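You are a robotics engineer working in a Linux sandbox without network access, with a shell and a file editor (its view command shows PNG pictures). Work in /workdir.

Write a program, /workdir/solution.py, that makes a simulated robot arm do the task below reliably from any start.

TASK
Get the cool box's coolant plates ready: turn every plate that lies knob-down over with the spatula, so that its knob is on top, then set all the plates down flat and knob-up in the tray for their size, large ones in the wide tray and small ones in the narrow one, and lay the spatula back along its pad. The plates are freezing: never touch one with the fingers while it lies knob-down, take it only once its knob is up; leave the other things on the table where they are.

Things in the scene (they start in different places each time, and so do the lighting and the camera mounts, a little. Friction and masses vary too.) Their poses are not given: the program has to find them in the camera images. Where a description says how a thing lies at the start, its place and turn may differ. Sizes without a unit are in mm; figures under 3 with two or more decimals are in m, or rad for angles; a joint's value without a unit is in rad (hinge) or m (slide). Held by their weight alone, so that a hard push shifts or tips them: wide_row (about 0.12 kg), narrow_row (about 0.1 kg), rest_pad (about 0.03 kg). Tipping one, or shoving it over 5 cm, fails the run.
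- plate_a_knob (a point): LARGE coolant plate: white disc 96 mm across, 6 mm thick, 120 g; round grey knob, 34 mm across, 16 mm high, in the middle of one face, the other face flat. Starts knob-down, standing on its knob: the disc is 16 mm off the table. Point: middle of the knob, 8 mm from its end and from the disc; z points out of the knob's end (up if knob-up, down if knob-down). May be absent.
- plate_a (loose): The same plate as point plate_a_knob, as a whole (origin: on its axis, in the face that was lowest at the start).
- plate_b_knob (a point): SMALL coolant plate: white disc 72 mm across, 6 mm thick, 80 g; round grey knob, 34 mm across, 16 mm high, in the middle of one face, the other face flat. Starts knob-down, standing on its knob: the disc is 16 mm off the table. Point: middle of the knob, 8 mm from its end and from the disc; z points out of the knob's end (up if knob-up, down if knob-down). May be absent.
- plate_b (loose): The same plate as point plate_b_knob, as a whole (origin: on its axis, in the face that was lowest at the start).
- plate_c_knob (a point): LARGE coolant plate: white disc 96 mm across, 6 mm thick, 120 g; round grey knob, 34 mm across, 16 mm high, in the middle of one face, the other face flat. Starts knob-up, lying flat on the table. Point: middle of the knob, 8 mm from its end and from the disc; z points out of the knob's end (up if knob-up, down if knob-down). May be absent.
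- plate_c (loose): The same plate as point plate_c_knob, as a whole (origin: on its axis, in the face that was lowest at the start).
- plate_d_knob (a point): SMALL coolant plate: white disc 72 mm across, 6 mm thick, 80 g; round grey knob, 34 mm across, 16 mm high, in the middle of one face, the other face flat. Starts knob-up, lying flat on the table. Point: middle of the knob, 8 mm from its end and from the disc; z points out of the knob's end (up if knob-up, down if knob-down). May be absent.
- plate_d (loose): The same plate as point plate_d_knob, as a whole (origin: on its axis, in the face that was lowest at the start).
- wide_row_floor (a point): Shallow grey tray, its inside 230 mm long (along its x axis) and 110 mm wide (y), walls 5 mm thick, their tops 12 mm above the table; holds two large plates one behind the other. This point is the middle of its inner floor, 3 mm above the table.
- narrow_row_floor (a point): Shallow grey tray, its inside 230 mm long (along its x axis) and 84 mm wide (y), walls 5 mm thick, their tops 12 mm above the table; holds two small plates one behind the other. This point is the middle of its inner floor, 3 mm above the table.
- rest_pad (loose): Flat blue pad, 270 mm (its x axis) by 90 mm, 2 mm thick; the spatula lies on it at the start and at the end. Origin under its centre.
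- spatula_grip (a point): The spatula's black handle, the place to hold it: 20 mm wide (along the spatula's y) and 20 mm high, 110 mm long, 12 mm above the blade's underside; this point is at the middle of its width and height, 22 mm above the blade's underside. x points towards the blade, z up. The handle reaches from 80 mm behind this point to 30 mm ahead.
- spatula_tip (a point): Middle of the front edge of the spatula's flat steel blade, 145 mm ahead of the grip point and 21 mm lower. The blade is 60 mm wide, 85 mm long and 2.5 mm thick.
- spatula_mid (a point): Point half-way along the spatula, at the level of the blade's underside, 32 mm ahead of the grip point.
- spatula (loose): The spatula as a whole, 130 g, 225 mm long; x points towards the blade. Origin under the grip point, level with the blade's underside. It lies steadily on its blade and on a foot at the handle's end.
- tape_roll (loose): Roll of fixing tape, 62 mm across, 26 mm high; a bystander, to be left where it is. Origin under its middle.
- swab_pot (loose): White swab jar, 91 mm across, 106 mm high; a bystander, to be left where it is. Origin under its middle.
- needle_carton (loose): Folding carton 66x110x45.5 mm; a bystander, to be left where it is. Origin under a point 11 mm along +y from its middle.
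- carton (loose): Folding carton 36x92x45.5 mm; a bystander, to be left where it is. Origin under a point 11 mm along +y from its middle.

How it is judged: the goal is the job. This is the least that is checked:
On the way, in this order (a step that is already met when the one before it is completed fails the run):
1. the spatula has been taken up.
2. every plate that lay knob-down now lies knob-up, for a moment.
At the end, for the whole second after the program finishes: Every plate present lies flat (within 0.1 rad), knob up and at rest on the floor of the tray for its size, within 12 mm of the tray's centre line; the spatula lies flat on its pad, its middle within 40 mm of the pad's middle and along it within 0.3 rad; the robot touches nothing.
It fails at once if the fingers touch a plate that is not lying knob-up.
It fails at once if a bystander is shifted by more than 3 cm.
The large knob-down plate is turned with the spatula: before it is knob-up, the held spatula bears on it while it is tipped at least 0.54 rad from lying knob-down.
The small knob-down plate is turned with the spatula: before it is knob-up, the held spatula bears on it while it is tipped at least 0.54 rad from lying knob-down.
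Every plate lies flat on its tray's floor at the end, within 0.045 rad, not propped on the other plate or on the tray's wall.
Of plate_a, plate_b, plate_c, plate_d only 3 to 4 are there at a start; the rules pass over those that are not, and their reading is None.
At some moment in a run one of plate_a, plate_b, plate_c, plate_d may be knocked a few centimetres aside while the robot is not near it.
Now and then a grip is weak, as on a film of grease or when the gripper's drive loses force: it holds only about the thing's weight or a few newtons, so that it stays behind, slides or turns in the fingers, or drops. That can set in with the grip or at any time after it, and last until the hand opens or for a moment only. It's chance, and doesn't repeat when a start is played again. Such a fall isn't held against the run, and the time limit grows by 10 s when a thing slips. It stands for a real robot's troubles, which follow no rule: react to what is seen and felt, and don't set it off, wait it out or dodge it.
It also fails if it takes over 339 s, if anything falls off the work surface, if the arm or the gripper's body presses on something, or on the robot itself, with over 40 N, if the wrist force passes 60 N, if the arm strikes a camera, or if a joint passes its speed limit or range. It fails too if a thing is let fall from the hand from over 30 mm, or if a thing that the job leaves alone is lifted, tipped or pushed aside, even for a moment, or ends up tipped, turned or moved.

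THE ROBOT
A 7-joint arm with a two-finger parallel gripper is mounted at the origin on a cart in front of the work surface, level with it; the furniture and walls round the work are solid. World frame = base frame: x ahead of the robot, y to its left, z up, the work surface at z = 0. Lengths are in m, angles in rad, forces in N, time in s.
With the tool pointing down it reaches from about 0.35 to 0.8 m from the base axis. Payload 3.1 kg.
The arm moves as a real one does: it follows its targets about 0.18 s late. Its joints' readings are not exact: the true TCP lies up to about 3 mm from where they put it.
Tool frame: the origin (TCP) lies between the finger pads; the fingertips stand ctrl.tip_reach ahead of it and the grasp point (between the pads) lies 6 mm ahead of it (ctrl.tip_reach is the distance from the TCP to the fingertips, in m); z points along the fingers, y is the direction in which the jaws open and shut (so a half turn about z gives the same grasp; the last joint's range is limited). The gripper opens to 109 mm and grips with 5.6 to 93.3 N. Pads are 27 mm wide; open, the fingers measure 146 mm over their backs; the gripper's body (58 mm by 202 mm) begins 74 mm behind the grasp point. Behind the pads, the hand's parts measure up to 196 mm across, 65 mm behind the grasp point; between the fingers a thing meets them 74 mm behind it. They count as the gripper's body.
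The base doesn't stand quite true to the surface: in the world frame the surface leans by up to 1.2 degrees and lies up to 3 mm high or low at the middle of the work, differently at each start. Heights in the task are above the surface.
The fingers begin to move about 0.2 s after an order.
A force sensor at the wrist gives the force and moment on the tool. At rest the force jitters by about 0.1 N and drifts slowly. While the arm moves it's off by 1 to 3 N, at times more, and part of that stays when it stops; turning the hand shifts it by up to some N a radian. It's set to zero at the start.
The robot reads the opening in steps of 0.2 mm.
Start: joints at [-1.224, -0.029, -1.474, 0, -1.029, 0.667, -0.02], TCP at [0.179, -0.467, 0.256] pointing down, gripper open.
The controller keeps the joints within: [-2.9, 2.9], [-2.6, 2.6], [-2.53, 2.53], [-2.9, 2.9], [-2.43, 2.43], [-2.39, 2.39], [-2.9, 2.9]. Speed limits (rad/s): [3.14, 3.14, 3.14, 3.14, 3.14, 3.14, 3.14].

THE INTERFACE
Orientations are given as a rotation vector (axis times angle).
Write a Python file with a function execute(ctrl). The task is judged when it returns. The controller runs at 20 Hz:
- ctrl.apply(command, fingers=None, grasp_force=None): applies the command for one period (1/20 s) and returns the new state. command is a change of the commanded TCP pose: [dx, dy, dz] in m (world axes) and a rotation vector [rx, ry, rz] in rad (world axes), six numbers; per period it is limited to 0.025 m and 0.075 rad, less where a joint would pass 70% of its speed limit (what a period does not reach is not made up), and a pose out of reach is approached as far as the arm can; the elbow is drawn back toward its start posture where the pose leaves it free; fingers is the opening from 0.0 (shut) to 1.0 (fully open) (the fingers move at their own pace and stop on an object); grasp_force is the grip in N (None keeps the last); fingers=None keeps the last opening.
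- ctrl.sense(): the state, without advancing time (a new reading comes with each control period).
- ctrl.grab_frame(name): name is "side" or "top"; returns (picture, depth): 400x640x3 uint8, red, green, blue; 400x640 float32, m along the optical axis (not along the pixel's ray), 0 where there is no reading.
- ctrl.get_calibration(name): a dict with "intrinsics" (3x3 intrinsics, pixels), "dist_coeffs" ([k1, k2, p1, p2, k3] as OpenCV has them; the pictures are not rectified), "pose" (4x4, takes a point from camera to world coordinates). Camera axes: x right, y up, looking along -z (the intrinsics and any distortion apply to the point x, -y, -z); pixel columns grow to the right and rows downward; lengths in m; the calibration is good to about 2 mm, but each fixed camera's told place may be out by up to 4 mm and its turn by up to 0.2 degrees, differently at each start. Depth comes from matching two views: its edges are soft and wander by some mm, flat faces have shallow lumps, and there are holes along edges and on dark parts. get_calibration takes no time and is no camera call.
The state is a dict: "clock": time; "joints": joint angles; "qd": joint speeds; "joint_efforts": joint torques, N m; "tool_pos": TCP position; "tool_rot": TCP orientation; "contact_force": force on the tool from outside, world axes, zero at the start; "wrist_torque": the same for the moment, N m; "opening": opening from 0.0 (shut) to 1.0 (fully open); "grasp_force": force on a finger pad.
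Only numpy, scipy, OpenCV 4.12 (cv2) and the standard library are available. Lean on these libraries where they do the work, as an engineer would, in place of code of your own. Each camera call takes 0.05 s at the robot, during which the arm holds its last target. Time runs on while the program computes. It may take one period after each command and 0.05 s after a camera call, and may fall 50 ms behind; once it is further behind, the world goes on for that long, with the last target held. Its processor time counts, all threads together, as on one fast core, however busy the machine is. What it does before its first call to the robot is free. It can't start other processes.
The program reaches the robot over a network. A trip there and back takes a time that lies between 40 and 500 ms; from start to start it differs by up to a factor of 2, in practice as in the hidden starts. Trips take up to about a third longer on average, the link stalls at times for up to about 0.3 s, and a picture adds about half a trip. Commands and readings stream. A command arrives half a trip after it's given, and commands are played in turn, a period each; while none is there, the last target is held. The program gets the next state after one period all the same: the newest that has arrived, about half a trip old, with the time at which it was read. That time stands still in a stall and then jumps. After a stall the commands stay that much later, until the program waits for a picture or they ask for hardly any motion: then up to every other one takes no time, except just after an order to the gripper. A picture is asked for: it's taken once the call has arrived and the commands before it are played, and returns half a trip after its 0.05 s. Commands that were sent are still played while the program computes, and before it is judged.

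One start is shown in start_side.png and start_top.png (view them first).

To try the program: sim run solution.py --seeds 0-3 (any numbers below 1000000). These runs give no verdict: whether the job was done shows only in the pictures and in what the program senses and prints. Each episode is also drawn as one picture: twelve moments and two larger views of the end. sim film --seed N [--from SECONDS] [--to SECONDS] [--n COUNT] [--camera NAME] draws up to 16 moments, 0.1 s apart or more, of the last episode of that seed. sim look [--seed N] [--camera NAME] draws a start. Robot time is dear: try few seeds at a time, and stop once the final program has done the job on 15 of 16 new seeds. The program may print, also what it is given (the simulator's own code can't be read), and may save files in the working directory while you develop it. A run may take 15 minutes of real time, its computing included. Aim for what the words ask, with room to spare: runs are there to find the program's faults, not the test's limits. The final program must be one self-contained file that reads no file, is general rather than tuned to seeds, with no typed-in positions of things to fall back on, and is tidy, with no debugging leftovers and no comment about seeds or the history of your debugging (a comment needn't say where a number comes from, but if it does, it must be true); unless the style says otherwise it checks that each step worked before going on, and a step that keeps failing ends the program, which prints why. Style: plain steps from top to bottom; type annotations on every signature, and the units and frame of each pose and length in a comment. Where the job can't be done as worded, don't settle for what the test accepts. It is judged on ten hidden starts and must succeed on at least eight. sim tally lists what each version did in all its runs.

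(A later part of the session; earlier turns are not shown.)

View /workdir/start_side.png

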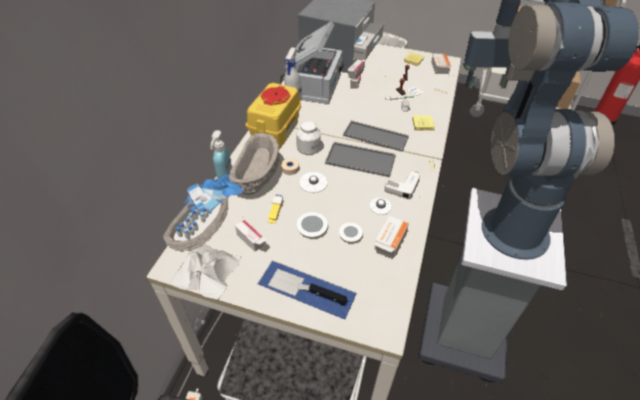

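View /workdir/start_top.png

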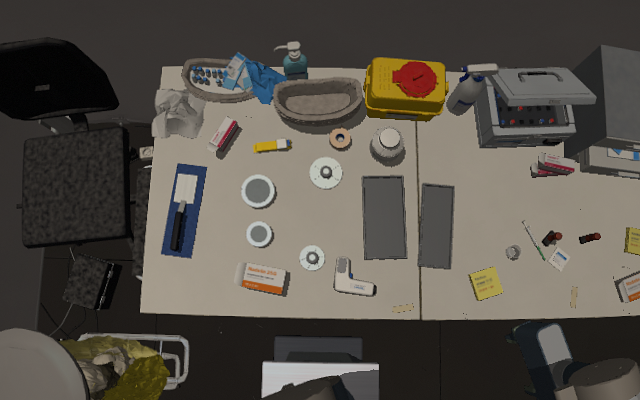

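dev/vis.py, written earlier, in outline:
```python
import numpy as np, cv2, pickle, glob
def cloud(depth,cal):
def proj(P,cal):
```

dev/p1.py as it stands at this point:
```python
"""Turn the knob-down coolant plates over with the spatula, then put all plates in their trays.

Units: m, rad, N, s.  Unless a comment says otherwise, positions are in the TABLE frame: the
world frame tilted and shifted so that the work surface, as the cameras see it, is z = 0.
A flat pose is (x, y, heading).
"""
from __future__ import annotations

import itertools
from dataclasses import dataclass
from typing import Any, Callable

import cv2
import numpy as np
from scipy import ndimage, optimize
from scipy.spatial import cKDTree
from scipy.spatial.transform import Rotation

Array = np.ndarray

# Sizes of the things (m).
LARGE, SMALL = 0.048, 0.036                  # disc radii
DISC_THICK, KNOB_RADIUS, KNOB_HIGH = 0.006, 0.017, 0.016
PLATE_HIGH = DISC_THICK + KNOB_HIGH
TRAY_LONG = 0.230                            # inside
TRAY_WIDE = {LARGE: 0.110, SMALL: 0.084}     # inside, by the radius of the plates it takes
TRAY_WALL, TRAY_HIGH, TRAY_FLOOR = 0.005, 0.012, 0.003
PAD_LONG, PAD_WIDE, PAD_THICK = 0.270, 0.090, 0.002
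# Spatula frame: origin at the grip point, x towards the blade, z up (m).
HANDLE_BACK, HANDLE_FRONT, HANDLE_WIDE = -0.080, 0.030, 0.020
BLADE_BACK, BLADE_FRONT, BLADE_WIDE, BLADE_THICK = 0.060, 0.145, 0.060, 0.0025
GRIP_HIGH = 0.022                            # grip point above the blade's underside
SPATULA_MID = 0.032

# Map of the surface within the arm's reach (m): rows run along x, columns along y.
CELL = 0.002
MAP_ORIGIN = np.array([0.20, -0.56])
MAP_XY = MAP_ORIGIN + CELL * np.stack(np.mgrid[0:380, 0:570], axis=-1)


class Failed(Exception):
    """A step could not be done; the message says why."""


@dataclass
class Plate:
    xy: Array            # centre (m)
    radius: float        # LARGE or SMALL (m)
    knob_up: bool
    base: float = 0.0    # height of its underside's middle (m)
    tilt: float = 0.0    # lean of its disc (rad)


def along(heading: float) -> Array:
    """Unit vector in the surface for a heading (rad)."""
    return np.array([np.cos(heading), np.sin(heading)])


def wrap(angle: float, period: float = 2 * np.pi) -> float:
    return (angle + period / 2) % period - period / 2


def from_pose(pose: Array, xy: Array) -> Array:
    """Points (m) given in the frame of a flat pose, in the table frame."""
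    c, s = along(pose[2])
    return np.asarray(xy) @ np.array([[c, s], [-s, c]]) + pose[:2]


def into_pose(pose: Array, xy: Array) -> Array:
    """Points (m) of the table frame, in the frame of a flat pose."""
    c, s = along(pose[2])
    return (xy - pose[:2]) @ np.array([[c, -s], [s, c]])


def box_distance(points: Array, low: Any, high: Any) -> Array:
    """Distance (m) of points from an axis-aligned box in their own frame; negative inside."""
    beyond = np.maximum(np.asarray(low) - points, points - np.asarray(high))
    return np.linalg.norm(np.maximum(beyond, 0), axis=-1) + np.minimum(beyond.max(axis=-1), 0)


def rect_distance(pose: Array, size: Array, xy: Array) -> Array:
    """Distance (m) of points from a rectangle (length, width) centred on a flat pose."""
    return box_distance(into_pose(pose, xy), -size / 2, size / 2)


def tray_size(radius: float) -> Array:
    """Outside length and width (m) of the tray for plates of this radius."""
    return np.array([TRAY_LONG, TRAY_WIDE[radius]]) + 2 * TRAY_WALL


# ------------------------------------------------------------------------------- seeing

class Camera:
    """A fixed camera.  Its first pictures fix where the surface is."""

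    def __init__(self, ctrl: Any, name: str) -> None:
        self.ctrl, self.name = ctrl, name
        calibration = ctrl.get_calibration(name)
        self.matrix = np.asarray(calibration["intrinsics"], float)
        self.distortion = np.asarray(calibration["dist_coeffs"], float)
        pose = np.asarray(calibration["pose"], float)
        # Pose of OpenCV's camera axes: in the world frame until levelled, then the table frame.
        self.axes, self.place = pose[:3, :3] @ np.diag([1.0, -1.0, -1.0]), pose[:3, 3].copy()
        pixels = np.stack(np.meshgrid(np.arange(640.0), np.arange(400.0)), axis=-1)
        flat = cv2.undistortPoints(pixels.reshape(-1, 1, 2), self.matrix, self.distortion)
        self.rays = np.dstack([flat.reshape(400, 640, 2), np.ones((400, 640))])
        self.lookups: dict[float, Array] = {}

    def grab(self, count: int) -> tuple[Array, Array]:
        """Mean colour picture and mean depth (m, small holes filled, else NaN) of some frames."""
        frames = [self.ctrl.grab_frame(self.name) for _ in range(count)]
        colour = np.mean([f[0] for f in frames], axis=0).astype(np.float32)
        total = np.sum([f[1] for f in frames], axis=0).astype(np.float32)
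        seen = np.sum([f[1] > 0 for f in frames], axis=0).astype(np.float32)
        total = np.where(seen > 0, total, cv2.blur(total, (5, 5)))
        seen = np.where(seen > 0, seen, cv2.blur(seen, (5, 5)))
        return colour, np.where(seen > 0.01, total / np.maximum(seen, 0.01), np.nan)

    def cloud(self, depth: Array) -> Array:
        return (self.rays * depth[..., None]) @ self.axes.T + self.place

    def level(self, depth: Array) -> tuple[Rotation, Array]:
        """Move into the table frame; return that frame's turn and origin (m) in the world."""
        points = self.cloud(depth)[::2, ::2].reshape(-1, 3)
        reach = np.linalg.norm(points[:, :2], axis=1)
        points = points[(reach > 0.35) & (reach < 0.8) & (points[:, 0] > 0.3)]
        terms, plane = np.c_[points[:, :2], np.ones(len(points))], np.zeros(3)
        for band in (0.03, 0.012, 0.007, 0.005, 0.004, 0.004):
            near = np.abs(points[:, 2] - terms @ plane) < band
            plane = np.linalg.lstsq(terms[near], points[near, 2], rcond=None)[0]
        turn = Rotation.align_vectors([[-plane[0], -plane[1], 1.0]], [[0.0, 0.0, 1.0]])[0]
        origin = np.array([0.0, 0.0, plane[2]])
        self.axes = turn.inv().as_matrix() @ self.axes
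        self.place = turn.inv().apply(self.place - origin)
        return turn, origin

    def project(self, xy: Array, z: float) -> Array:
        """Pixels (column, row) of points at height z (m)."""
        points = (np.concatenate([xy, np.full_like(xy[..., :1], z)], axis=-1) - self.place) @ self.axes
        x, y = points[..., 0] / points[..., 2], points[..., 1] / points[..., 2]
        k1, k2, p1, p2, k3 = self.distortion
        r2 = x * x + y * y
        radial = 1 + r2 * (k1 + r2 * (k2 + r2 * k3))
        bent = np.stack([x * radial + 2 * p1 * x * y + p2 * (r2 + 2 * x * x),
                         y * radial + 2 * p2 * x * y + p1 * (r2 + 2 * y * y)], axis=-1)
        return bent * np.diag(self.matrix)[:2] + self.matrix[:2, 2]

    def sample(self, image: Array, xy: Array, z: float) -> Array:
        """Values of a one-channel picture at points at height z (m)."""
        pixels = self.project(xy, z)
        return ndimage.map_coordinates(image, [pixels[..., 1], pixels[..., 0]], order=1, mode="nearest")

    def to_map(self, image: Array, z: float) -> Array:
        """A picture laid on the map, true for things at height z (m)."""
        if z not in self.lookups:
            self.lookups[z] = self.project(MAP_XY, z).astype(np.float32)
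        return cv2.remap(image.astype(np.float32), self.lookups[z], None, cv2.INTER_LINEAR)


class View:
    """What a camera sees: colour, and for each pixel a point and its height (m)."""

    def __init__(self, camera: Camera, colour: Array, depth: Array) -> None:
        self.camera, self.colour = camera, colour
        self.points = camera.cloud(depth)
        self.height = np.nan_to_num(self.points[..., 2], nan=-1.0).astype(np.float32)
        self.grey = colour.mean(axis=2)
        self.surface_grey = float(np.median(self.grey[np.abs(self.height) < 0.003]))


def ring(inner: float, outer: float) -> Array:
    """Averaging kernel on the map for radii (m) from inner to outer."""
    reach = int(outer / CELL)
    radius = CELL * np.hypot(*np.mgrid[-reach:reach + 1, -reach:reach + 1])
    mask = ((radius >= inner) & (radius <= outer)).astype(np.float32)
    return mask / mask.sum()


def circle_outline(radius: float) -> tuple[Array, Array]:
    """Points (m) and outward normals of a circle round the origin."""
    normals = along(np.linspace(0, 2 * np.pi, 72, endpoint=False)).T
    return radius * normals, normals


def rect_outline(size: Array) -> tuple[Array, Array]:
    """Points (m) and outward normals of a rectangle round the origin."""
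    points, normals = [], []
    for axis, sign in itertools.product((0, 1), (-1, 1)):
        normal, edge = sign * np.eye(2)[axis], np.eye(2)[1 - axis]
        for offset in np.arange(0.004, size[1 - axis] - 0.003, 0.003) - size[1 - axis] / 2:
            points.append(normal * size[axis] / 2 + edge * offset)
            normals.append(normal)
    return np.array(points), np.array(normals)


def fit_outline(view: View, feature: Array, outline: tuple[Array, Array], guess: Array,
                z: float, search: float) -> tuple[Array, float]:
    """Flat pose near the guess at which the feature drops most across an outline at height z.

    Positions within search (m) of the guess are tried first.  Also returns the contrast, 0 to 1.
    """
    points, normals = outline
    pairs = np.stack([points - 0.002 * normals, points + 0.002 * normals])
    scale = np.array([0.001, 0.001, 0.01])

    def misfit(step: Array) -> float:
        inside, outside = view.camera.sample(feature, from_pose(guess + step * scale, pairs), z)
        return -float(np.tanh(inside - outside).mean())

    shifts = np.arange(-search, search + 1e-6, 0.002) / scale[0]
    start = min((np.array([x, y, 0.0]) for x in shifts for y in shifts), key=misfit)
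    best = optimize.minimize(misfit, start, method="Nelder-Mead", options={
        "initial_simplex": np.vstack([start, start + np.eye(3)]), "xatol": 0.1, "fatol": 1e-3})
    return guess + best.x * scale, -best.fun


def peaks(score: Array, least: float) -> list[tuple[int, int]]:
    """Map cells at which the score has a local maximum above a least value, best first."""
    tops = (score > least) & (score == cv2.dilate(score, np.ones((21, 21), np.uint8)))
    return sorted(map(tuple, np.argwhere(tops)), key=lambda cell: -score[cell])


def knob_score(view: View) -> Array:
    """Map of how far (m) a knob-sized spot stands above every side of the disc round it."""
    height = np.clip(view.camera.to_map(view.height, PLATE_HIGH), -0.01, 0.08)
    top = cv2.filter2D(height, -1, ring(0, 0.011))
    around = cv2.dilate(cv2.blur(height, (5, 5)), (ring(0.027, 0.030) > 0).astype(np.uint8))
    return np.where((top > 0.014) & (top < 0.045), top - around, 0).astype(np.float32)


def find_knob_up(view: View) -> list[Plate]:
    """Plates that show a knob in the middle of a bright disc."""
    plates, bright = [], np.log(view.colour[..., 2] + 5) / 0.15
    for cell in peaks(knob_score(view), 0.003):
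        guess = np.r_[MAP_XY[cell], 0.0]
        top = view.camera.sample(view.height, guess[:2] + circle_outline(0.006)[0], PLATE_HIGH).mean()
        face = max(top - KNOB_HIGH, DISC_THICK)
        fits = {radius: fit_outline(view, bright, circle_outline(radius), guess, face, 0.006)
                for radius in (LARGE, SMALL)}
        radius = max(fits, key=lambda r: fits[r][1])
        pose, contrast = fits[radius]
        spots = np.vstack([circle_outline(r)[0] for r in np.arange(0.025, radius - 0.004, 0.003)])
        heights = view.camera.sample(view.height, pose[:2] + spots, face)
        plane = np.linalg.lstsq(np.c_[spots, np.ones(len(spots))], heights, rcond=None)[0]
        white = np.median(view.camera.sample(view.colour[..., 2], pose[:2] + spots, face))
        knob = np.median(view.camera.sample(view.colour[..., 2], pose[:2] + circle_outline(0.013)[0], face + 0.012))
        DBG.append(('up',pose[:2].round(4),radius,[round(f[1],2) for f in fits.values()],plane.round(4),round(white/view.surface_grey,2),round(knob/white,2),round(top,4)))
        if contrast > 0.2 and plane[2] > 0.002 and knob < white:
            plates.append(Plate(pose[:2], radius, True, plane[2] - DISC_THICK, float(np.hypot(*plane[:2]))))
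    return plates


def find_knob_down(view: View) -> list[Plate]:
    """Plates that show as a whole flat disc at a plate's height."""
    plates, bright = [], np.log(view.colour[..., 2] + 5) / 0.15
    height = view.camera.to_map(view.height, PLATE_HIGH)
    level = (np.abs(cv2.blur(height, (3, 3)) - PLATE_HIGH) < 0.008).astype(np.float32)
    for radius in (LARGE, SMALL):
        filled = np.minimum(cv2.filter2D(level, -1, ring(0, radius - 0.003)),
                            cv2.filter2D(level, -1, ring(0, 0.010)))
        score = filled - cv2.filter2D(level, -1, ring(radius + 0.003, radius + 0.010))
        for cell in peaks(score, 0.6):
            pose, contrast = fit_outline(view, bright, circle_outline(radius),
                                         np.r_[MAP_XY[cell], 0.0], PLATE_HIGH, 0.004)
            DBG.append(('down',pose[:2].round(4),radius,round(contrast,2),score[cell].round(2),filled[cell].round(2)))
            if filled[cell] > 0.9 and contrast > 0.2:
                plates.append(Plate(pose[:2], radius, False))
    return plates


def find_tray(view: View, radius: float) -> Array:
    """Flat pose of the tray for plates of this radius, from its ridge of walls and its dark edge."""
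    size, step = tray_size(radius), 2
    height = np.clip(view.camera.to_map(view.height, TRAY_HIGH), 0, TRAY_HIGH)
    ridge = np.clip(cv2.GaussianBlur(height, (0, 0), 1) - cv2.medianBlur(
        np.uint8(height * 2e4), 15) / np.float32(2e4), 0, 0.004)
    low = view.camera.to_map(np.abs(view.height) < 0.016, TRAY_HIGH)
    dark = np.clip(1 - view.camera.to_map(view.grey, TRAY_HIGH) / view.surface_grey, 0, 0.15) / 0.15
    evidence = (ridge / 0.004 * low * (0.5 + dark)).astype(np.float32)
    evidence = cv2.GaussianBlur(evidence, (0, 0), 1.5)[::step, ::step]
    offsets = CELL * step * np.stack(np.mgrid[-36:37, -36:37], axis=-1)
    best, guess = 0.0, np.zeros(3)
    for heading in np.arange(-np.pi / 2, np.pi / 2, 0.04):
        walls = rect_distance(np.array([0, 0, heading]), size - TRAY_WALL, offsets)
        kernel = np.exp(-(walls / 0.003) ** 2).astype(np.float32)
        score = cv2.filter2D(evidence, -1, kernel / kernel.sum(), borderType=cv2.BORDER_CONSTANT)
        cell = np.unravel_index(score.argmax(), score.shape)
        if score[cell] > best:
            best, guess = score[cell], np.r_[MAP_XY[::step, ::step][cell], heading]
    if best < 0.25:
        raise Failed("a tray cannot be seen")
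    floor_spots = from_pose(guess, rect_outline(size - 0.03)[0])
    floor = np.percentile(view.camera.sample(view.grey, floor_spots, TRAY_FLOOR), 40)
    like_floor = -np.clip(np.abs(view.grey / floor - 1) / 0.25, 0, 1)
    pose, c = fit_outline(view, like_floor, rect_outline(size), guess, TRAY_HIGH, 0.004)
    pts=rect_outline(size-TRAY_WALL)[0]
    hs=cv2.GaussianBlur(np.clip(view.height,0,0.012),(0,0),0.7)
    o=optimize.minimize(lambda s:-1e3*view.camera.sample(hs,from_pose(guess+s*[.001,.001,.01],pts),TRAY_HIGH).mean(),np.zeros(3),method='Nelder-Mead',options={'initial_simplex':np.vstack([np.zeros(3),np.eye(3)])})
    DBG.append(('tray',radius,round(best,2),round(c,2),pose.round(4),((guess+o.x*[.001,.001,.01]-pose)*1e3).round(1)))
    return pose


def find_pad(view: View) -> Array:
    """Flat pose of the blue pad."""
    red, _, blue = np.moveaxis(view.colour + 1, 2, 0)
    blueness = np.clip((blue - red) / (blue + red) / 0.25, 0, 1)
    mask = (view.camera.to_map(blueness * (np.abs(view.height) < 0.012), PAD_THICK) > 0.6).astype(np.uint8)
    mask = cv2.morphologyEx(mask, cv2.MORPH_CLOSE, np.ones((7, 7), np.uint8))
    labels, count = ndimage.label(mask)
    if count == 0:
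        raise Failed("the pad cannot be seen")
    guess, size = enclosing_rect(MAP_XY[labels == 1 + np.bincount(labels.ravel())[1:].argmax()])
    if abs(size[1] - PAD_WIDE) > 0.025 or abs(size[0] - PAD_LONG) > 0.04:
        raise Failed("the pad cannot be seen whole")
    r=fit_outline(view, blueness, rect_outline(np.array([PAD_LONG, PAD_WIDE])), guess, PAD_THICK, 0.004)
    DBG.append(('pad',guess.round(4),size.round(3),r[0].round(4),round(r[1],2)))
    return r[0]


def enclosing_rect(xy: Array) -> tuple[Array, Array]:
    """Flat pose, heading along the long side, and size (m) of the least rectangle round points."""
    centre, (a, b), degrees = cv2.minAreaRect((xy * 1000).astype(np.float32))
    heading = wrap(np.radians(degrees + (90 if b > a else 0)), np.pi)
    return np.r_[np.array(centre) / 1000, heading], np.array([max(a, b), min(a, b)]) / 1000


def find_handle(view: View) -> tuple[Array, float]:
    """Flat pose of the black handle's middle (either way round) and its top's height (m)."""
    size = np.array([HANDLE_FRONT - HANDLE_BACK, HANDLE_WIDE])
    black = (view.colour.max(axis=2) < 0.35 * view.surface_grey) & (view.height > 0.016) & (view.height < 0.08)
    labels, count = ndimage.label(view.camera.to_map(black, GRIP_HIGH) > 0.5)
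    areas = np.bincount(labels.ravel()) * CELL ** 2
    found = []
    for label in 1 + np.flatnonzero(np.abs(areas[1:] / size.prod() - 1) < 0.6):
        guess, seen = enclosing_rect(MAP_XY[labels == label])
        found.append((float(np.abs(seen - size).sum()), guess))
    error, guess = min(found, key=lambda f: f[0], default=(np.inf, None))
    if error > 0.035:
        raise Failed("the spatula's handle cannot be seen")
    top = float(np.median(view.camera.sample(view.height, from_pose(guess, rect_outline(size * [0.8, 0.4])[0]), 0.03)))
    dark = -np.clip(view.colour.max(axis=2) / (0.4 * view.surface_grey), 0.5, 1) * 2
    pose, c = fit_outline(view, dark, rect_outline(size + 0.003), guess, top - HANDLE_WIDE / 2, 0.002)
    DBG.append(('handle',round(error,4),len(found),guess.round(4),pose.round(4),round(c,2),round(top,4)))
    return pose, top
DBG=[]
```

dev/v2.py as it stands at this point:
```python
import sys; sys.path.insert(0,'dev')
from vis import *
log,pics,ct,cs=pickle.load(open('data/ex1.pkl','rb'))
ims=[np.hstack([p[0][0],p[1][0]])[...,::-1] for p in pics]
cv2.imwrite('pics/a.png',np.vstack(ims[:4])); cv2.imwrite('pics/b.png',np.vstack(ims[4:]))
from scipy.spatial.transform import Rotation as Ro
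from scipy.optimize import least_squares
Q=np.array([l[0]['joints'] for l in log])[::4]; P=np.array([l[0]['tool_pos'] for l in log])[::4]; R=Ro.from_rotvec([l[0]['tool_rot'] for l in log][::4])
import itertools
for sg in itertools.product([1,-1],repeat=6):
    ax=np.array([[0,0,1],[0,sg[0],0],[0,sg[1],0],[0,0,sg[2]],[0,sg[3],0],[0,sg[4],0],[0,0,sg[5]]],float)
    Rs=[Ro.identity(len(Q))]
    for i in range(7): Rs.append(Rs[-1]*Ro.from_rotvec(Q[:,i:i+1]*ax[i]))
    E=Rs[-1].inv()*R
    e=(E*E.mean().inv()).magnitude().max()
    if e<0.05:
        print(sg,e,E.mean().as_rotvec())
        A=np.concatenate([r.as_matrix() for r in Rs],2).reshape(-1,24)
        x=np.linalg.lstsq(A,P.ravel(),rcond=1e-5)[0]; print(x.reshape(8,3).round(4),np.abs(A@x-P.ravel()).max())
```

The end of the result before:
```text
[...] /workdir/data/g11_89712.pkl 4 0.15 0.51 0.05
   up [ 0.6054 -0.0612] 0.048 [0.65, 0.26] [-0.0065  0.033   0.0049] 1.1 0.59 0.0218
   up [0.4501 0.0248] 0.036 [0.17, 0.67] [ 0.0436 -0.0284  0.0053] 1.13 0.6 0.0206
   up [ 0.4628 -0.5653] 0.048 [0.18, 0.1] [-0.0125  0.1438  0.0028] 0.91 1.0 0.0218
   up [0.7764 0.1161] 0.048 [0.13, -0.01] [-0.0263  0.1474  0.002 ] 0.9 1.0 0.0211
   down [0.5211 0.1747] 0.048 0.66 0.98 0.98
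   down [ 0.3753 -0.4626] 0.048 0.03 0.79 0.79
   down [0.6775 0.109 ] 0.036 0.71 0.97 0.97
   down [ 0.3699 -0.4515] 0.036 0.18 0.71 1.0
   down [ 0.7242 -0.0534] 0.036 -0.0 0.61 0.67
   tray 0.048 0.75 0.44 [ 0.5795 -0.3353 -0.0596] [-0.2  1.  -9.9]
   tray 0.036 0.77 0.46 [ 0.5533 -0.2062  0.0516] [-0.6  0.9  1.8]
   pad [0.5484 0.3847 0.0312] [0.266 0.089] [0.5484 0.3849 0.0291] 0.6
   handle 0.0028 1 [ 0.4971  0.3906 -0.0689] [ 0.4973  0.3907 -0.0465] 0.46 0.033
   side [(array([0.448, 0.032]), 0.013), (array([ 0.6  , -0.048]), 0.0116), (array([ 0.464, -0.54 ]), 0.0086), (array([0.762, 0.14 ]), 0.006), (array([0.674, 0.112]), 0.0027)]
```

```bash
cd /workdir; python3 - <<'E'
import re
s=open('dev/p1.py').read()
s=re.sub(r"\n *DBG.append.*","",s).replace("DBG=[]\n","")
a=s.index("    pts=rect_outline(size-TRAY_WALL)"); b=s.index("    return pose\n\n\ndef find_pad")
s=s[:a]+s[b:]
s=s.replace("""    pose, c = fit_outline(view, like_floor, rect_outline(size), guess, TRAY_HIGH, 0.004)
    return pose
""","""    return fit_outline(view, like_floor, rect_outline(size), guess, TRAY_HIGH, 0.004)[0]
""")
s=s.replace("""    r=fit_outline(view, blueness, rect_outline(np.array([PAD_LONG, PAD_WIDE])), guess, PAD_THICK, 0.004)
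    return r[0]
""","""    return fit_outline(view, blueness, rect_outline(PAD_SIZE), guess, PAD_THICK, 0.004)[0]
""")
s=s.replace("PAD_LONG, PAD_WIDE, PAD_THICK = 0.270, 0.090, 0.002","PAD_SIZE, PAD_THICK = np.array([0.270, 0.090]), 0.002")
s=s.replace("if abs(size[1] - PAD_WIDE) > 0.025 or abs(size[0] - PAD_LONG) > 0.04:","if np.abs(size - PAD_SIZE).max() > 0.04:")
s=s.replace("""    pose, c = fit_outline(view, dark, rect_outline(size + 0.003), guess, top - HANDLE_WIDE / 2, 0.002)
    return pose, top""","""    return fit_outline(view, dark, rect_outline(size + 0.003), guess, top - HANDLE_WIDE / 2, 0.002)[0], top""")
s=s.replace("""    return sorted(map(tuple, np.argwhere(tops)), key=lambda cell: -score[cell])
""","""    labels, count = ndimage.label(cv2.dilate(tops.astype(np.uint8), np.ones((11, 11), np.uint8)))
    cells = ndimage.maximum_position(score, labels, range(1, count + 1))
    return sorted(cells, key=lambda cell: -score[cell])
""")
s=s.replace("if contrast > 0.2 and plane[2] > 0.002 and knob < white:","if contrast > 0.2 and plane[2] > 0.002 and knob < 0.85 * white and is_white(view, pose[:2] + spots, face):")
s=s.replace("""            if filled[cell] > 0.9 and contrast > 0.2:
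""","""            rim = pose[:2] + circle_outline(radius - 0.005)[0]
            if filled[cell] > 0.88 and contrast > 0.25 and is_white(view, rim, PLATE_HIGH):
""")
s=s.replace("def knob_score(",'''def is_white(view: View, xy: Array, z: float) -> bool:
    """Whether most of these points, at height z (m), are bright and of hardly any colour."""
    rgb = np.stack([view.camera.sample(view.colour[..., channel], xy, z) for channel in range(3)])
    pale = (rgb.min(axis=0) > 0.7 * rgb.max(axis=0)) & (rgb.mean(axis=0) > 0.5 * view.surface_grey)
    return bool(pale.mean() > 0.7)


def knob_score(''')
s=s.replace('''@dataclass
class Plate:''','''class Mishap(Exception):
    """Something went wrong that looking again and another try may mend."""


@dataclass
class Plate:''')
s=s.replace("# Map of the surface",'''# The hand (m).  A hand pose is (x, y, z, heading, pitch) of the point between the fingertips.
# Hand frame: origin there, z up the fingers, y along the jaws; pitch lowers its x axis.
JAWS_WIDE, FINGER_THICK, FINGER_WIDE = 0.109, 0.0185, 0.027
BODY_LOW, BODY_THICK, BODY_WIDE = 0.076, 0.058, 0.202
WRIST_TURN = 2.55                            # usable heading either side of the arm's own (rad)
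TRAVEL_HIGH = 0.13                           # fingertips' height between jobs
KNOB_OPENING, KNOB_FORCE, KNOB_GAP = 0.058, 40.0, 0.0025     # gap: fingertips above the disc
HANDLE_OPENING, HANDLE_FORCE = 0.052, 80.0
HOLD_AHEAD, HOLD_HIGH = 0.010, 0.010         # fingertips ahead of the grip point, above the blade
BLADE_TIP = np.array([BLADE_FRONT - HOLD_AHEAD, 0.0, -HOLD_HIGH])   # lower front edge, hand frame

# Turning a plate over.
BLADE_PITCH = 0.31                           # keeps the handle above the things behind the blade
BLADE_GAP = 0.002                            # blade's tip above the surface while it slides in (m)
BLADE_START = 0.014                          # it comes down this far outside the rim (m)
SEATING_PUSH = 0.005                         # it pushes the knob this far, to be sure of it (m)
LAST_TILT = 2.05                             # the plate falls over by itself before this (rad)
# Hand pose from which, spatula in hand, the arm hides no plate from the top camera.
SPATULA_LOOKOUT = np.array([0.48, 0.42, 0.05, 0.0, 0.0])

PERIOD = 0.05
TRIES = 4

# Map of the surface''')
open('dev/part1.py','w').write(s)
E
cat > dev/part2.py <<'E'


def find_plates(view: View) -> list[Plate]:
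    return find_knob_up(view) + find_knob_down(view)


def spatula_from_handle(handle: Array, blade_side: Array) -> Array:
    """Flat pose of the grip point, given the handle's and a rough direction of the blade."""
    heading = wrap(handle[2] + (0 if along(handle[2]) @ blade_side > 0 else np.pi))
    return np.r_[handle[:2] - along(heading) * (HANDLE_BACK + HANDLE_FRONT) / 2, heading]


def find_bystanders(view: View, plates: list[Plate], trays: dict[float, Array], spatula: Array) -> Array:
    """Points (m) on all that stands on the surface and is no part of the job, and off its edge."""
    height = cv2.medianBlur(view.height, 3)
    chosen = (np.abs(cv2.medianBlur(view.height, 5)) > 0.008) & (height > -1.0) & (height < 0.24)
    points = view.points[chosen & np.isfinite(view.points[..., 2])]
    # What lies beyond the edge is marked where its ray crosses the surface.
    below, place = points[:, 2] < 0, view.camera.place
    points[below] = place + (points[below] - place) * (place[2] / (place[2] - points[below, 2:]))
    xy = points[:, :2]
    keep = (box_distance(xy, MAP_XY[0, 0] - 0.1, MAP_XY[-1, -1] + 0.1) < 0) & ~(below & (height[chosen & np.isfinite(view.points[..., 2])] > -0.05))
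    job = rect_distance(np.r_[from_pose(spatula, [SPATULA_MID, 0]), spatula[2]], np.array([0.225, BLADE_WIDE]), xy)
    for plate in plates:
        job = np.minimum(job, np.linalg.norm(xy - plate.xy, axis=1) - plate.radius)
    for radius, tray in trays.items():
        job = np.minimum(job, rect_distance(tray, tray_size(radius), xy))
    points = points[keep & ((job > 0.010) | (points[:, 2] > 0.042))]
    return points[np.unique(np.round(points / 0.005), axis=0, return_index=True)[1]]


# ------------------------------------------------------------------------------- moving

def hand_turn(pose: Array) -> Rotation:
    """Turn of the hand frame for a hand pose."""
    return Rotation.from_euler("ZY", pose[3:5])


def at_height(pose: Array, z: float) -> Array:
    return np.r_[pose[:2], z, pose[3:]]


class Arm:
    """Moves the hand through hand poses in the table frame."""

    FINGERS_DOWN = Rotation.from_euler("y", np.pi)     # tool frame in the hand frame

    def __init__(self, ctrl: Any, table_turn: Rotation, table_origin: Array) -> None:
        self.ctrl, self.table_turn, self.table_origin = ctrl, table_turn, table_origin
        self.error = np.zeros(3)           # where the arm finds a point less where the camera sees it (m)
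        self.held: float | None = None     # the jaws' opening (m) on the thing held
        self.state = ctrl.sense()
        self.sent = self.read_tool()       # commanded TCP position (m) and turn, world frame
        self.pose = self.read_pose()       # commanded hand pose
        self.home = self.pose.copy()

    def read_tool(self) -> tuple[Array, Rotation]:
        return np.array(self.state["tool_pos"]), Rotation.from_rotvec(self.state["tool_rot"])

    def read_pose(self) -> Array:
        """The hand pose by the newest reading."""
        position, turn = self.read_tool()
        tips = position + turn.apply([0, 0, self.ctrl.tip_reach])
        angles = (self.table_turn.inv() * turn * self.FINGERS_DOWN.inv()).as_euler("ZYX")
        return np.r_[self.table_turn.inv().apply(tips - self.table_origin) - self.error, angles[:2]]

    def opening(self) -> float:
        return self.state["opening"] * JAWS_WIDE

    def correct(self, error: Array) -> None:
        """Take in a newly measured part (m) of the error between arm and camera; moves nothing."""
        self.error += error
        self.pose[:3] -= error

    def step(self, pose: Array, **gripper: float) -> None:
        """Command a hand pose for one period."""
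        turn = self.table_turn * hand_turn(pose) * self.FINGERS_DOWN
        position = (self.table_turn.apply(pose[:3] + self.error) + self.table_origin
                    - turn.apply([0, 0, self.ctrl.tip_reach]))
        command = np.r_[position - self.sent[0], (turn * self.sent[1].inv()).as_rotvec()]
        self.state = self.ctrl.apply(command, **gripper)
        self.sent, self.pose = (position, turn), pose.copy()
        if self.held is not None and self.opening() < self.held - 0.008:
            self.held = None
            raise Mishap("the thing in the hand has slipped out")

    def wait(self, seconds: float) -> None:
        for _ in range(round(seconds / PERIOD)):
            self.step(self.pose)

    def follow(self, poses: list[Array], speed: float = 0.35, spin: float = 1.1) -> None:
        """Go through hand poses from rest to rest, no faster than speed (m/s) and spin (rad/s)."""
        path = np.vstack([self.pose, *poses])
        legs = np.diff(path, axis=0)
        times = np.r_[0, np.cumsum(np.maximum(np.linalg.norm(legs[:, :3], axis=1) / speed,
                                              np.linalg.norm(legs[:, 3:], axis=1) / spin) + 1e-9)]
        ramp = 8                           # periods of speeding up, and of slowing down
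        cruise = max(int(np.ceil(times[-1] / PERIOD)), 1)
        pace = np.convolve(np.ones(cruise), np.hanning(ramp + 2)[1:-1])
        for time in times[-1] * np.cumsum(pace) / pace.sum():
            self.step(np.array([np.interp(time, times, column) for column in path.T]))
            if np.linalg.norm(self.state["contact_force"]) > 25 and legs[-1, 2] <= 0:
                self.follow([self.read_pose() + [0, 0, 0.02, 0, 0]], speed=0.2)
                raise Mishap("the hand ran into something")

    def move(self, pose: Array, speed: float = 0.35) -> None:
        self.follow([pose], speed)

    def settle(self) -> None:
        """Wait until the arm is at its target; if it stands off it, go on from where it is."""
        for _ in range(3):
            for _ in range(30):
                position, turn = self.read_tool()
                if (np.linalg.norm(position - self.sent[0]) < 0.0008
                        and (turn * self.sent[1].inv()).magnitude() < 0.004):
                    return
                self.step(self.pose)
                
            if np.abs(self.state["qd"]).max() < 0.03:
                self.sent = self.read_tool()
                self.step(self.pose)
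        raise Mishap("the arm does not reach its target")

    def feel_down(self, lowest: float, force: float = 3.0, moment: float = np.inf) -> bool:
        """Creep down until the tool meets something, or the fingertips are at height lowest (m).

        The target never leads the reading by much, which bounds the force whatever the delay.
        """
        self.settle()
        readings = []
        for _ in range(4):
            self.step(self.pose)
            readings.append(np.r_[self.state["contact_force"], self.state["wrist_torque"]])
        free = np.mean(readings, axis=0)
        for _ in range(400):
            z = self.read_pose()[2]
            self.felt = np.r_[self.state["contact_force"], self.state["wrist_torque"]] - free
            if self.felt[2] > force or np.linalg.norm(self.felt[3:5]) > moment:
                self.step(at_height(self.pose, z))
                return True
            if z < lowest + 0.0005:
                break
            self.step(at_height(self.pose, max(self.pose[2] - 0.0004, z - 0.0028, lowest)))
        return False

    def jaws(self, opening: float, force: float | None = None) -> None:
        """Order an opening (m), with a grip force (N), without waiting for it."""
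        self.held = None
        self.step(self.pose, fingers=opening / JAWS_WIDE, grasp_force=force)

    def release(self, opening: float) -> None:
        """Open the jaws to an opening (m) and wait for them."""
        self.jaws(opening)
        for _ in range(60):
            if abs(self.opening() - opening) < 0.002:
                return
            self.step(self.pose)
        raise Mishap("the jaws do not open")

    def grip(self, width: float, force: float) -> None:
        """Shut the jaws with a force (N) on a thing that should be so wide (m)."""
        self.jaws(0.0, force)
        openings = []
        for _ in range(80):
            self.step(self.pose)
            openings.append(self.opening())
            if len(openings) > 6 and openings[-7] - openings[-1] < 0.0005 and openings[-1] < width + 0.005:
                break
        if abs(self.opening() - width) > 0.005:
            raise Mishap(f"the jaws shut to {self.opening() * 1000:.0f} mm, not {width * 1000:.0f} mm")
        self.held = self.opening()


# ------------------------------------------------------------------------------- planning

def hand_boxes(opening: float) -> list[tuple[list[float], list[float]]]:
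    """Corners (m, hand frame) of the room that the fingers and the body take, and all above it."""
    half = opening / 2 + FINGER_THICK
    return [([-FINGER_WIDE / 2, -half, 0], [FINGER_WIDE / 2, half, 1]),
            ([-BODY_THICK / 2, -BODY_WIDE / 2, BODY_LOW], [BODY_THICK / 2, BODY_WIDE / 2, 1])]


SPATULA_BOXES = hand_boxes(HANDLE_WIDE) + [
    ([BLADE_BACK - HOLD_AHEAD, -BLADE_WIDE / 2, -HOLD_HIGH], [BLADE_TIP[0], BLADE_WIDE / 2, 1]),
    ([HANDLE_BACK - HOLD_AHEAD, -HANDLE_WIDE / 2, -HOLD_HIGH], [BLADE_BACK, HANDLE_WIDE / 2, 1])]


def clearance(poses: Any, boxes: list, points: Array) -> float:
    """Least distance (m, at most 0.05) from points to boxes of the hand frame over hand poses."""
    least = 0.05
    for pose in poses:
        near = points[(np.abs(points[:, :2] - pose[:2]).max(axis=1) < 0.21) & (points[:, 2] > 0.003)]
        local = (near - pose[:3]) @ hand_turn(pose).as_matrix()
        least = min(least, *(box_distance(local, *box).min(initial=least) for box in boxes))
    return least


def plate_points(plates: list[Plate]) -> Array:
    """Points (m) round the tops of the plates' discs and knobs."""
    rings = [np.zeros((0, 3))]
    for plate in plates:
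        top = plate.base + PLATE_HIGH
        for radius, z in ((plate.radius, top - KNOB_HIGH * plate.knob_up), (KNOB_RADIUS, top)):
            rings.append(np.c_[plate.xy + circle_outline(radius)[0], np.full(72, z)])
    return np.vstack(rings)


def blade_pose(tip_xy: Array, tip_z: float, heading: float) -> Array:
    """Hand pose that puts the lower front edge of the held, pitched blade at a point (m)."""
    pose = np.r_[tip_xy, tip_z, heading, BLADE_PITCH]
    pose[:3] -= hand_turn(pose).apply(BLADE_TIP)
    return pose


def rim_pivot(radius: float) -> float:
    """How far (m) beyond a knob-down plate's centre its rim meets the surface when it is tipped."""
    return KNOB_RADIUS + np.hypot(radius - KNOB_RADIUS, KNOB_HIGH)


def turning_arc(radius: float) -> Array:
    """Path (ahead of the plate's centre, height; m) of the blade's upper edge that turns a plate.

    The plate rocks on its knob's far edge until its rim is down, then swings up about the rim.
    The edge creeps outwards under the disc, so that its friction lifts rather than shoves.
    """
    rocked, path = np.arctan2(KNOB_HIGH, radius - KNOB_RADIUS), []
    for tilt in np.linspace(0, LAST_TILT, 42):
        out = KNOB_RADIUS + 0.002 + 0.25 * (radius - KNOB_RADIUS) * min(tilt / 1.4, 1)
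        up_disc, off_disc = np.array([-np.cos(tilt), np.sin(tilt)]), np.array([np.sin(tilt), np.cos(tilt)])
        if tilt < rocked:
            path.append([KNOB_RADIUS, 0] + (KNOB_RADIUS + out) * up_disc + KNOB_HIGH * off_disc)
        else:
            path.append([rim_pivot(radius), 0] + (radius + out) * up_disc)
    return np.array(path)


def landing(plate: Plate, heading: float) -> Plate:
    """The plate as it will lie after being turned over towards a heading."""
    ahead = SEATING_PUSH + rim_pivot(plate.radius) + DISC_THICK + plate.radius
    return Plate(plate.xy + ahead * along(heading), plate.radius, True)


def turning_poses(plate: Plate, heading: float) -> list[Array]:
    """Hand poses of a turn: the blade down outside the rim, at the knob, and along the arc."""
    path = [(-plate.radius - BLADE_START, BLADE_GAP), (SEATING_PUSH - KNOB_RADIUS, BLADE_GAP)]
    path += [(SEATING_PUSH + ahead, z - BLADE_THICK) for ahead, z in turning_arc(plate.radius)]
    return [blade_pose(plate.xy + ahead * along(heading), z, heading) for ahead, z in path]


class Scene:
    """What lies where, from the top camera."""

    def __init__(self, view: View) -> None:
        self.plates = find_plates(view)
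        self.sizes = sorted(plate.radius for plate in self.plates)
        self.trays = {radius: find_tray(view, radius) for radius in (LARGE, SMALL)}
        self.pad = find_pad(view)
        handle, self.handle_top = find_handle(view)
        self.spatula = spatula_from_handle(handle, self.pad[:2] - handle[:2])     # its grip point
        self.bystanders = find_bystanders(view, self.plates, self.trays, self.spatula)
        self.bystander_tree = cKDTree(self.bystanders[:, :2])

    def all_seen(self) -> bool:
        return sorted(plate.radius for plate in self.plates) == self.sizes

    def knob_down(self) -> list[Plate]:
        return [plate for plate in self.plates if not plate.knob_up]

    def others(self, plate: Plate) -> list[Plate]:
        return [other for other in self.plates if other is not plate]

    def obstacles(self, plates: list[Plate]) -> Array:
        """Points (m) on the bystanders and on these plates."""
        return np.vstack([self.bystanders, plate_points(plates)])

    def room_among_fixtures(self, plate: Plate, heading: float) -> float:
        """Room to spare (m) for a turn, as far as bystanders, trays, pad and arm decide it."""
        poses = turning_poses(plate, heading)
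        poses = [poses[0], poses[1], poses[20], poses[-1]]
        landed = landing(plate, heading).xy
        swept = np.array([plate.xy + 0.6 * (landed - plate.xy), landed, landed + 0.012 * along(heading)])
        reach = np.linalg.norm([pose[:2] for pose in poses], axis=1)
        twist = max(abs(heading - np.arctan2(pose[1], pose[0])) for pose in poses)
        walls = np.vstack([from_pose(tray, rect_outline(tray_size(r))[0]) for r, tray in self.trays.items()])
        return min(self.bystander_tree.query(swept)[0].min() - plate.radius - 0.015,
                   rect_distance(self.pad, PAD_SIZE, swept).min() - plate.radius,
                   *(rect_distance(tray, tray_size(r), swept).min() - plate.radius for r, tray in self.trays.items()),
                   clearance(poses, SPATULA_BOXES, self.bystanders) - 0.012,
                   clearance(poses[:2], SPATULA_BOXES, np.c_[walls, np.full(len(walls), TRAY_HIGH)]) + 0.005,
                   reach.min() - 0.30, 0.84 - reach.max(), 0.79 - np.linalg.norm(landed),
                   0.03 if twist < WRIST_TURN else -1.0)

    @staticmethod
    def room_among_plates(plate: Plate, heading: float, others: list[Plate]) -> float:
        """Room to spare (m) for a turn, as far as the other plates decide it."""
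        landed = landing(plate, heading).xy
        swept = np.array([plate.xy + 0.6 * (landed - plate.xy), landed, landed + 0.012 * along(heading)])
        start = blade_pose(plate.xy - (plate.radius + BLADE_START) * along(heading), BLADE_GAP, heading)
        blade = clearance([start], SPATULA_BOXES, plate_points(others))
        return min([3 * (blade - 0.004)] + [
            np.linalg.norm(swept - other.xy, axis=1).min() - plate.radius - other.radius for other in others])

    def plan_turn(self) -> tuple[Plate, float, float]:
        """The plate to turn next, the heading to turn it towards, and the room (m) to spare.

        A turn is worth no more than the room it leaves for the one after it.
        """
        headings = np.arange(-2.4, 2.8, 0.1)
        fixed = {id(plate): [self.room_among_fixtures(plate, h) for h in headings] for plate in self.knob_down()}

        def best_turns(plate: Plate, others: list[Plate]) -> list[tuple[float, float]]:
            rooms = [(min(room, self.room_among_plates(plate, h, others)), h)
                     for h, room in zip(headings, fixed[id(plate)]) if room > -0.02]
            return sorted(rooms, key=lambda turn: 0.002 * abs(turn[1]) - turn[0])

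        plans = []
        for plate in self.knob_down():
            for room, heading in best_turns(plate, self.others(plate))[:8]:
                after = self.others(plate) + [landing(plate, heading)]
                rooms = [room] + [
                    max(best_turns(later, [p for p in after if p is not later]), default=(-1.0,))[0]
                    for later in after if not later.knob_up]
                plans.append((min(rooms) + 0.2 * room - 0.002 * abs(heading), plate, heading, room))
        if not plans:
            return self.knob_down()[0], 0.0, -1.0
        return max(plans, key=lambda plan: plan[0])[1:]
E
cat dev/part1.py dev/part2.py > dev/lib.py
cat > dev/t2.py <<'E'
import sys,time; sys.path.insert(0,'dev')
from vis import files; import pickle
from lib import *
np.set_printoptions(suppress=True,linewidth=200,legacy='1.25')
class C:
    def __init__(s,d): s.d=d; s.i=0
    def get_calibration(s,n): return s.d[n+'_cal']
    def grab_frame(s,n): s.i+=1; return s.d[n][s.i%4]
ims=[]
for f in files:
    c=C(pickle.load(open(f,'rb'))); cam=Camera(c,'top'); col,dep=cam.grab(3); cam.level(dep); v=View(cam,col,dep)
    sc=Scene(v); im=np.ascontiguousarray(cam.to_map(col,0.006)[...,::-1]).astype(np.uint8)
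    px=lambda xy: tuple(int(a) for a in ((xy-MAP_ORIGIN)/CELL)[::-1])
    for p in sc.bystanders: cv2.circle(im,px(p[:2]),0,(0,0,255))
    out=[len(sc.plates),len(sc.bystanders)]
    while sc.knob_down():
        t=time.time(); p,h,r=sc.plan_turn(); out.append((p.radius,round(h,2),round(r*1e3),round(time.time()-t,1)))
        l=landing(p,h); cv2.circle(im,px(l.xy),int(l.radius/CELL),(0,255,0)); cv2.line(im,px(turning_poses(p,h)[0][:2]),px(l.xy),(255,0,0))
        sc.plates=sc.others(p)+[l]
    print(f,out); ims.append(im[::-1,::-1])
cv2.imwrite('pics/a.png',np.vstack([np.hstack(ims[i:i+3]) for i in (0,3,6,9)]))
E
python3 dev/t2.py
```

View /workdir/pics/a.png

```text
/workdir/data/g0_47265.pkl [3, 32917, (0.036, 0.7, 16, 0.6)]
/workdir/data/g1_47466.pkl [4, 33321, (0.048, 0.8, 10, 1.3), (0.036, 0.7, -8, 0.6)]
/workdir/data/g2_47647.pkl [4, 34609, (0.048, 1.3, 30, 1.4), (0.036, 0.9, 11, 0.6)]
/workdir/data/g3_48015.pkl [3, 34734, (0.048, 0.6, -6, 0.6)]
/workdir/data/g4_76762.pkl [4, 33949, (0.048, -1.4, 30, 1.3), (0.036, 0.5, 28, 0.6)]
/workdir/data/g5_76963.pkl [4, 37383, (0.036, -1.2, 20, 1.4), (0.048, -0.3, 17, 0.6)]
/workdir/data/g6_77873.pkl [4, 33838, (0.036, 1.8, 9, 1.4), (0.048, 1.9, 2, 0.7)]
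/workdir/data/g7_77975.pkl [4, 33122, (0.036, -1.1, 27, 1.4), (0.048, 0.4, 18, 0.6)]
/workdir/data/g8_88869.pkl [4, 40729, (0.036, -1.5, 27, 1.3), (0.048, 1.6, -12, 0.6)]
/workdir/data/g9_89042.pkl [3, 33469, (0.036, 1.8, 24, 1.3), (0.048, -1.9, 25, 0.6)]
/workdir/data/g10_89276.pkl [3, 33037, (0.036, 1.0, 11, 1.2), (0.048, -0.7, 30, 0.6)]
/workdir/data/g11_89712.pkl [4, 33515, (0.048, -1.3, 25, 1.3), (0.036, -0.9, 10, 0.6)]
```

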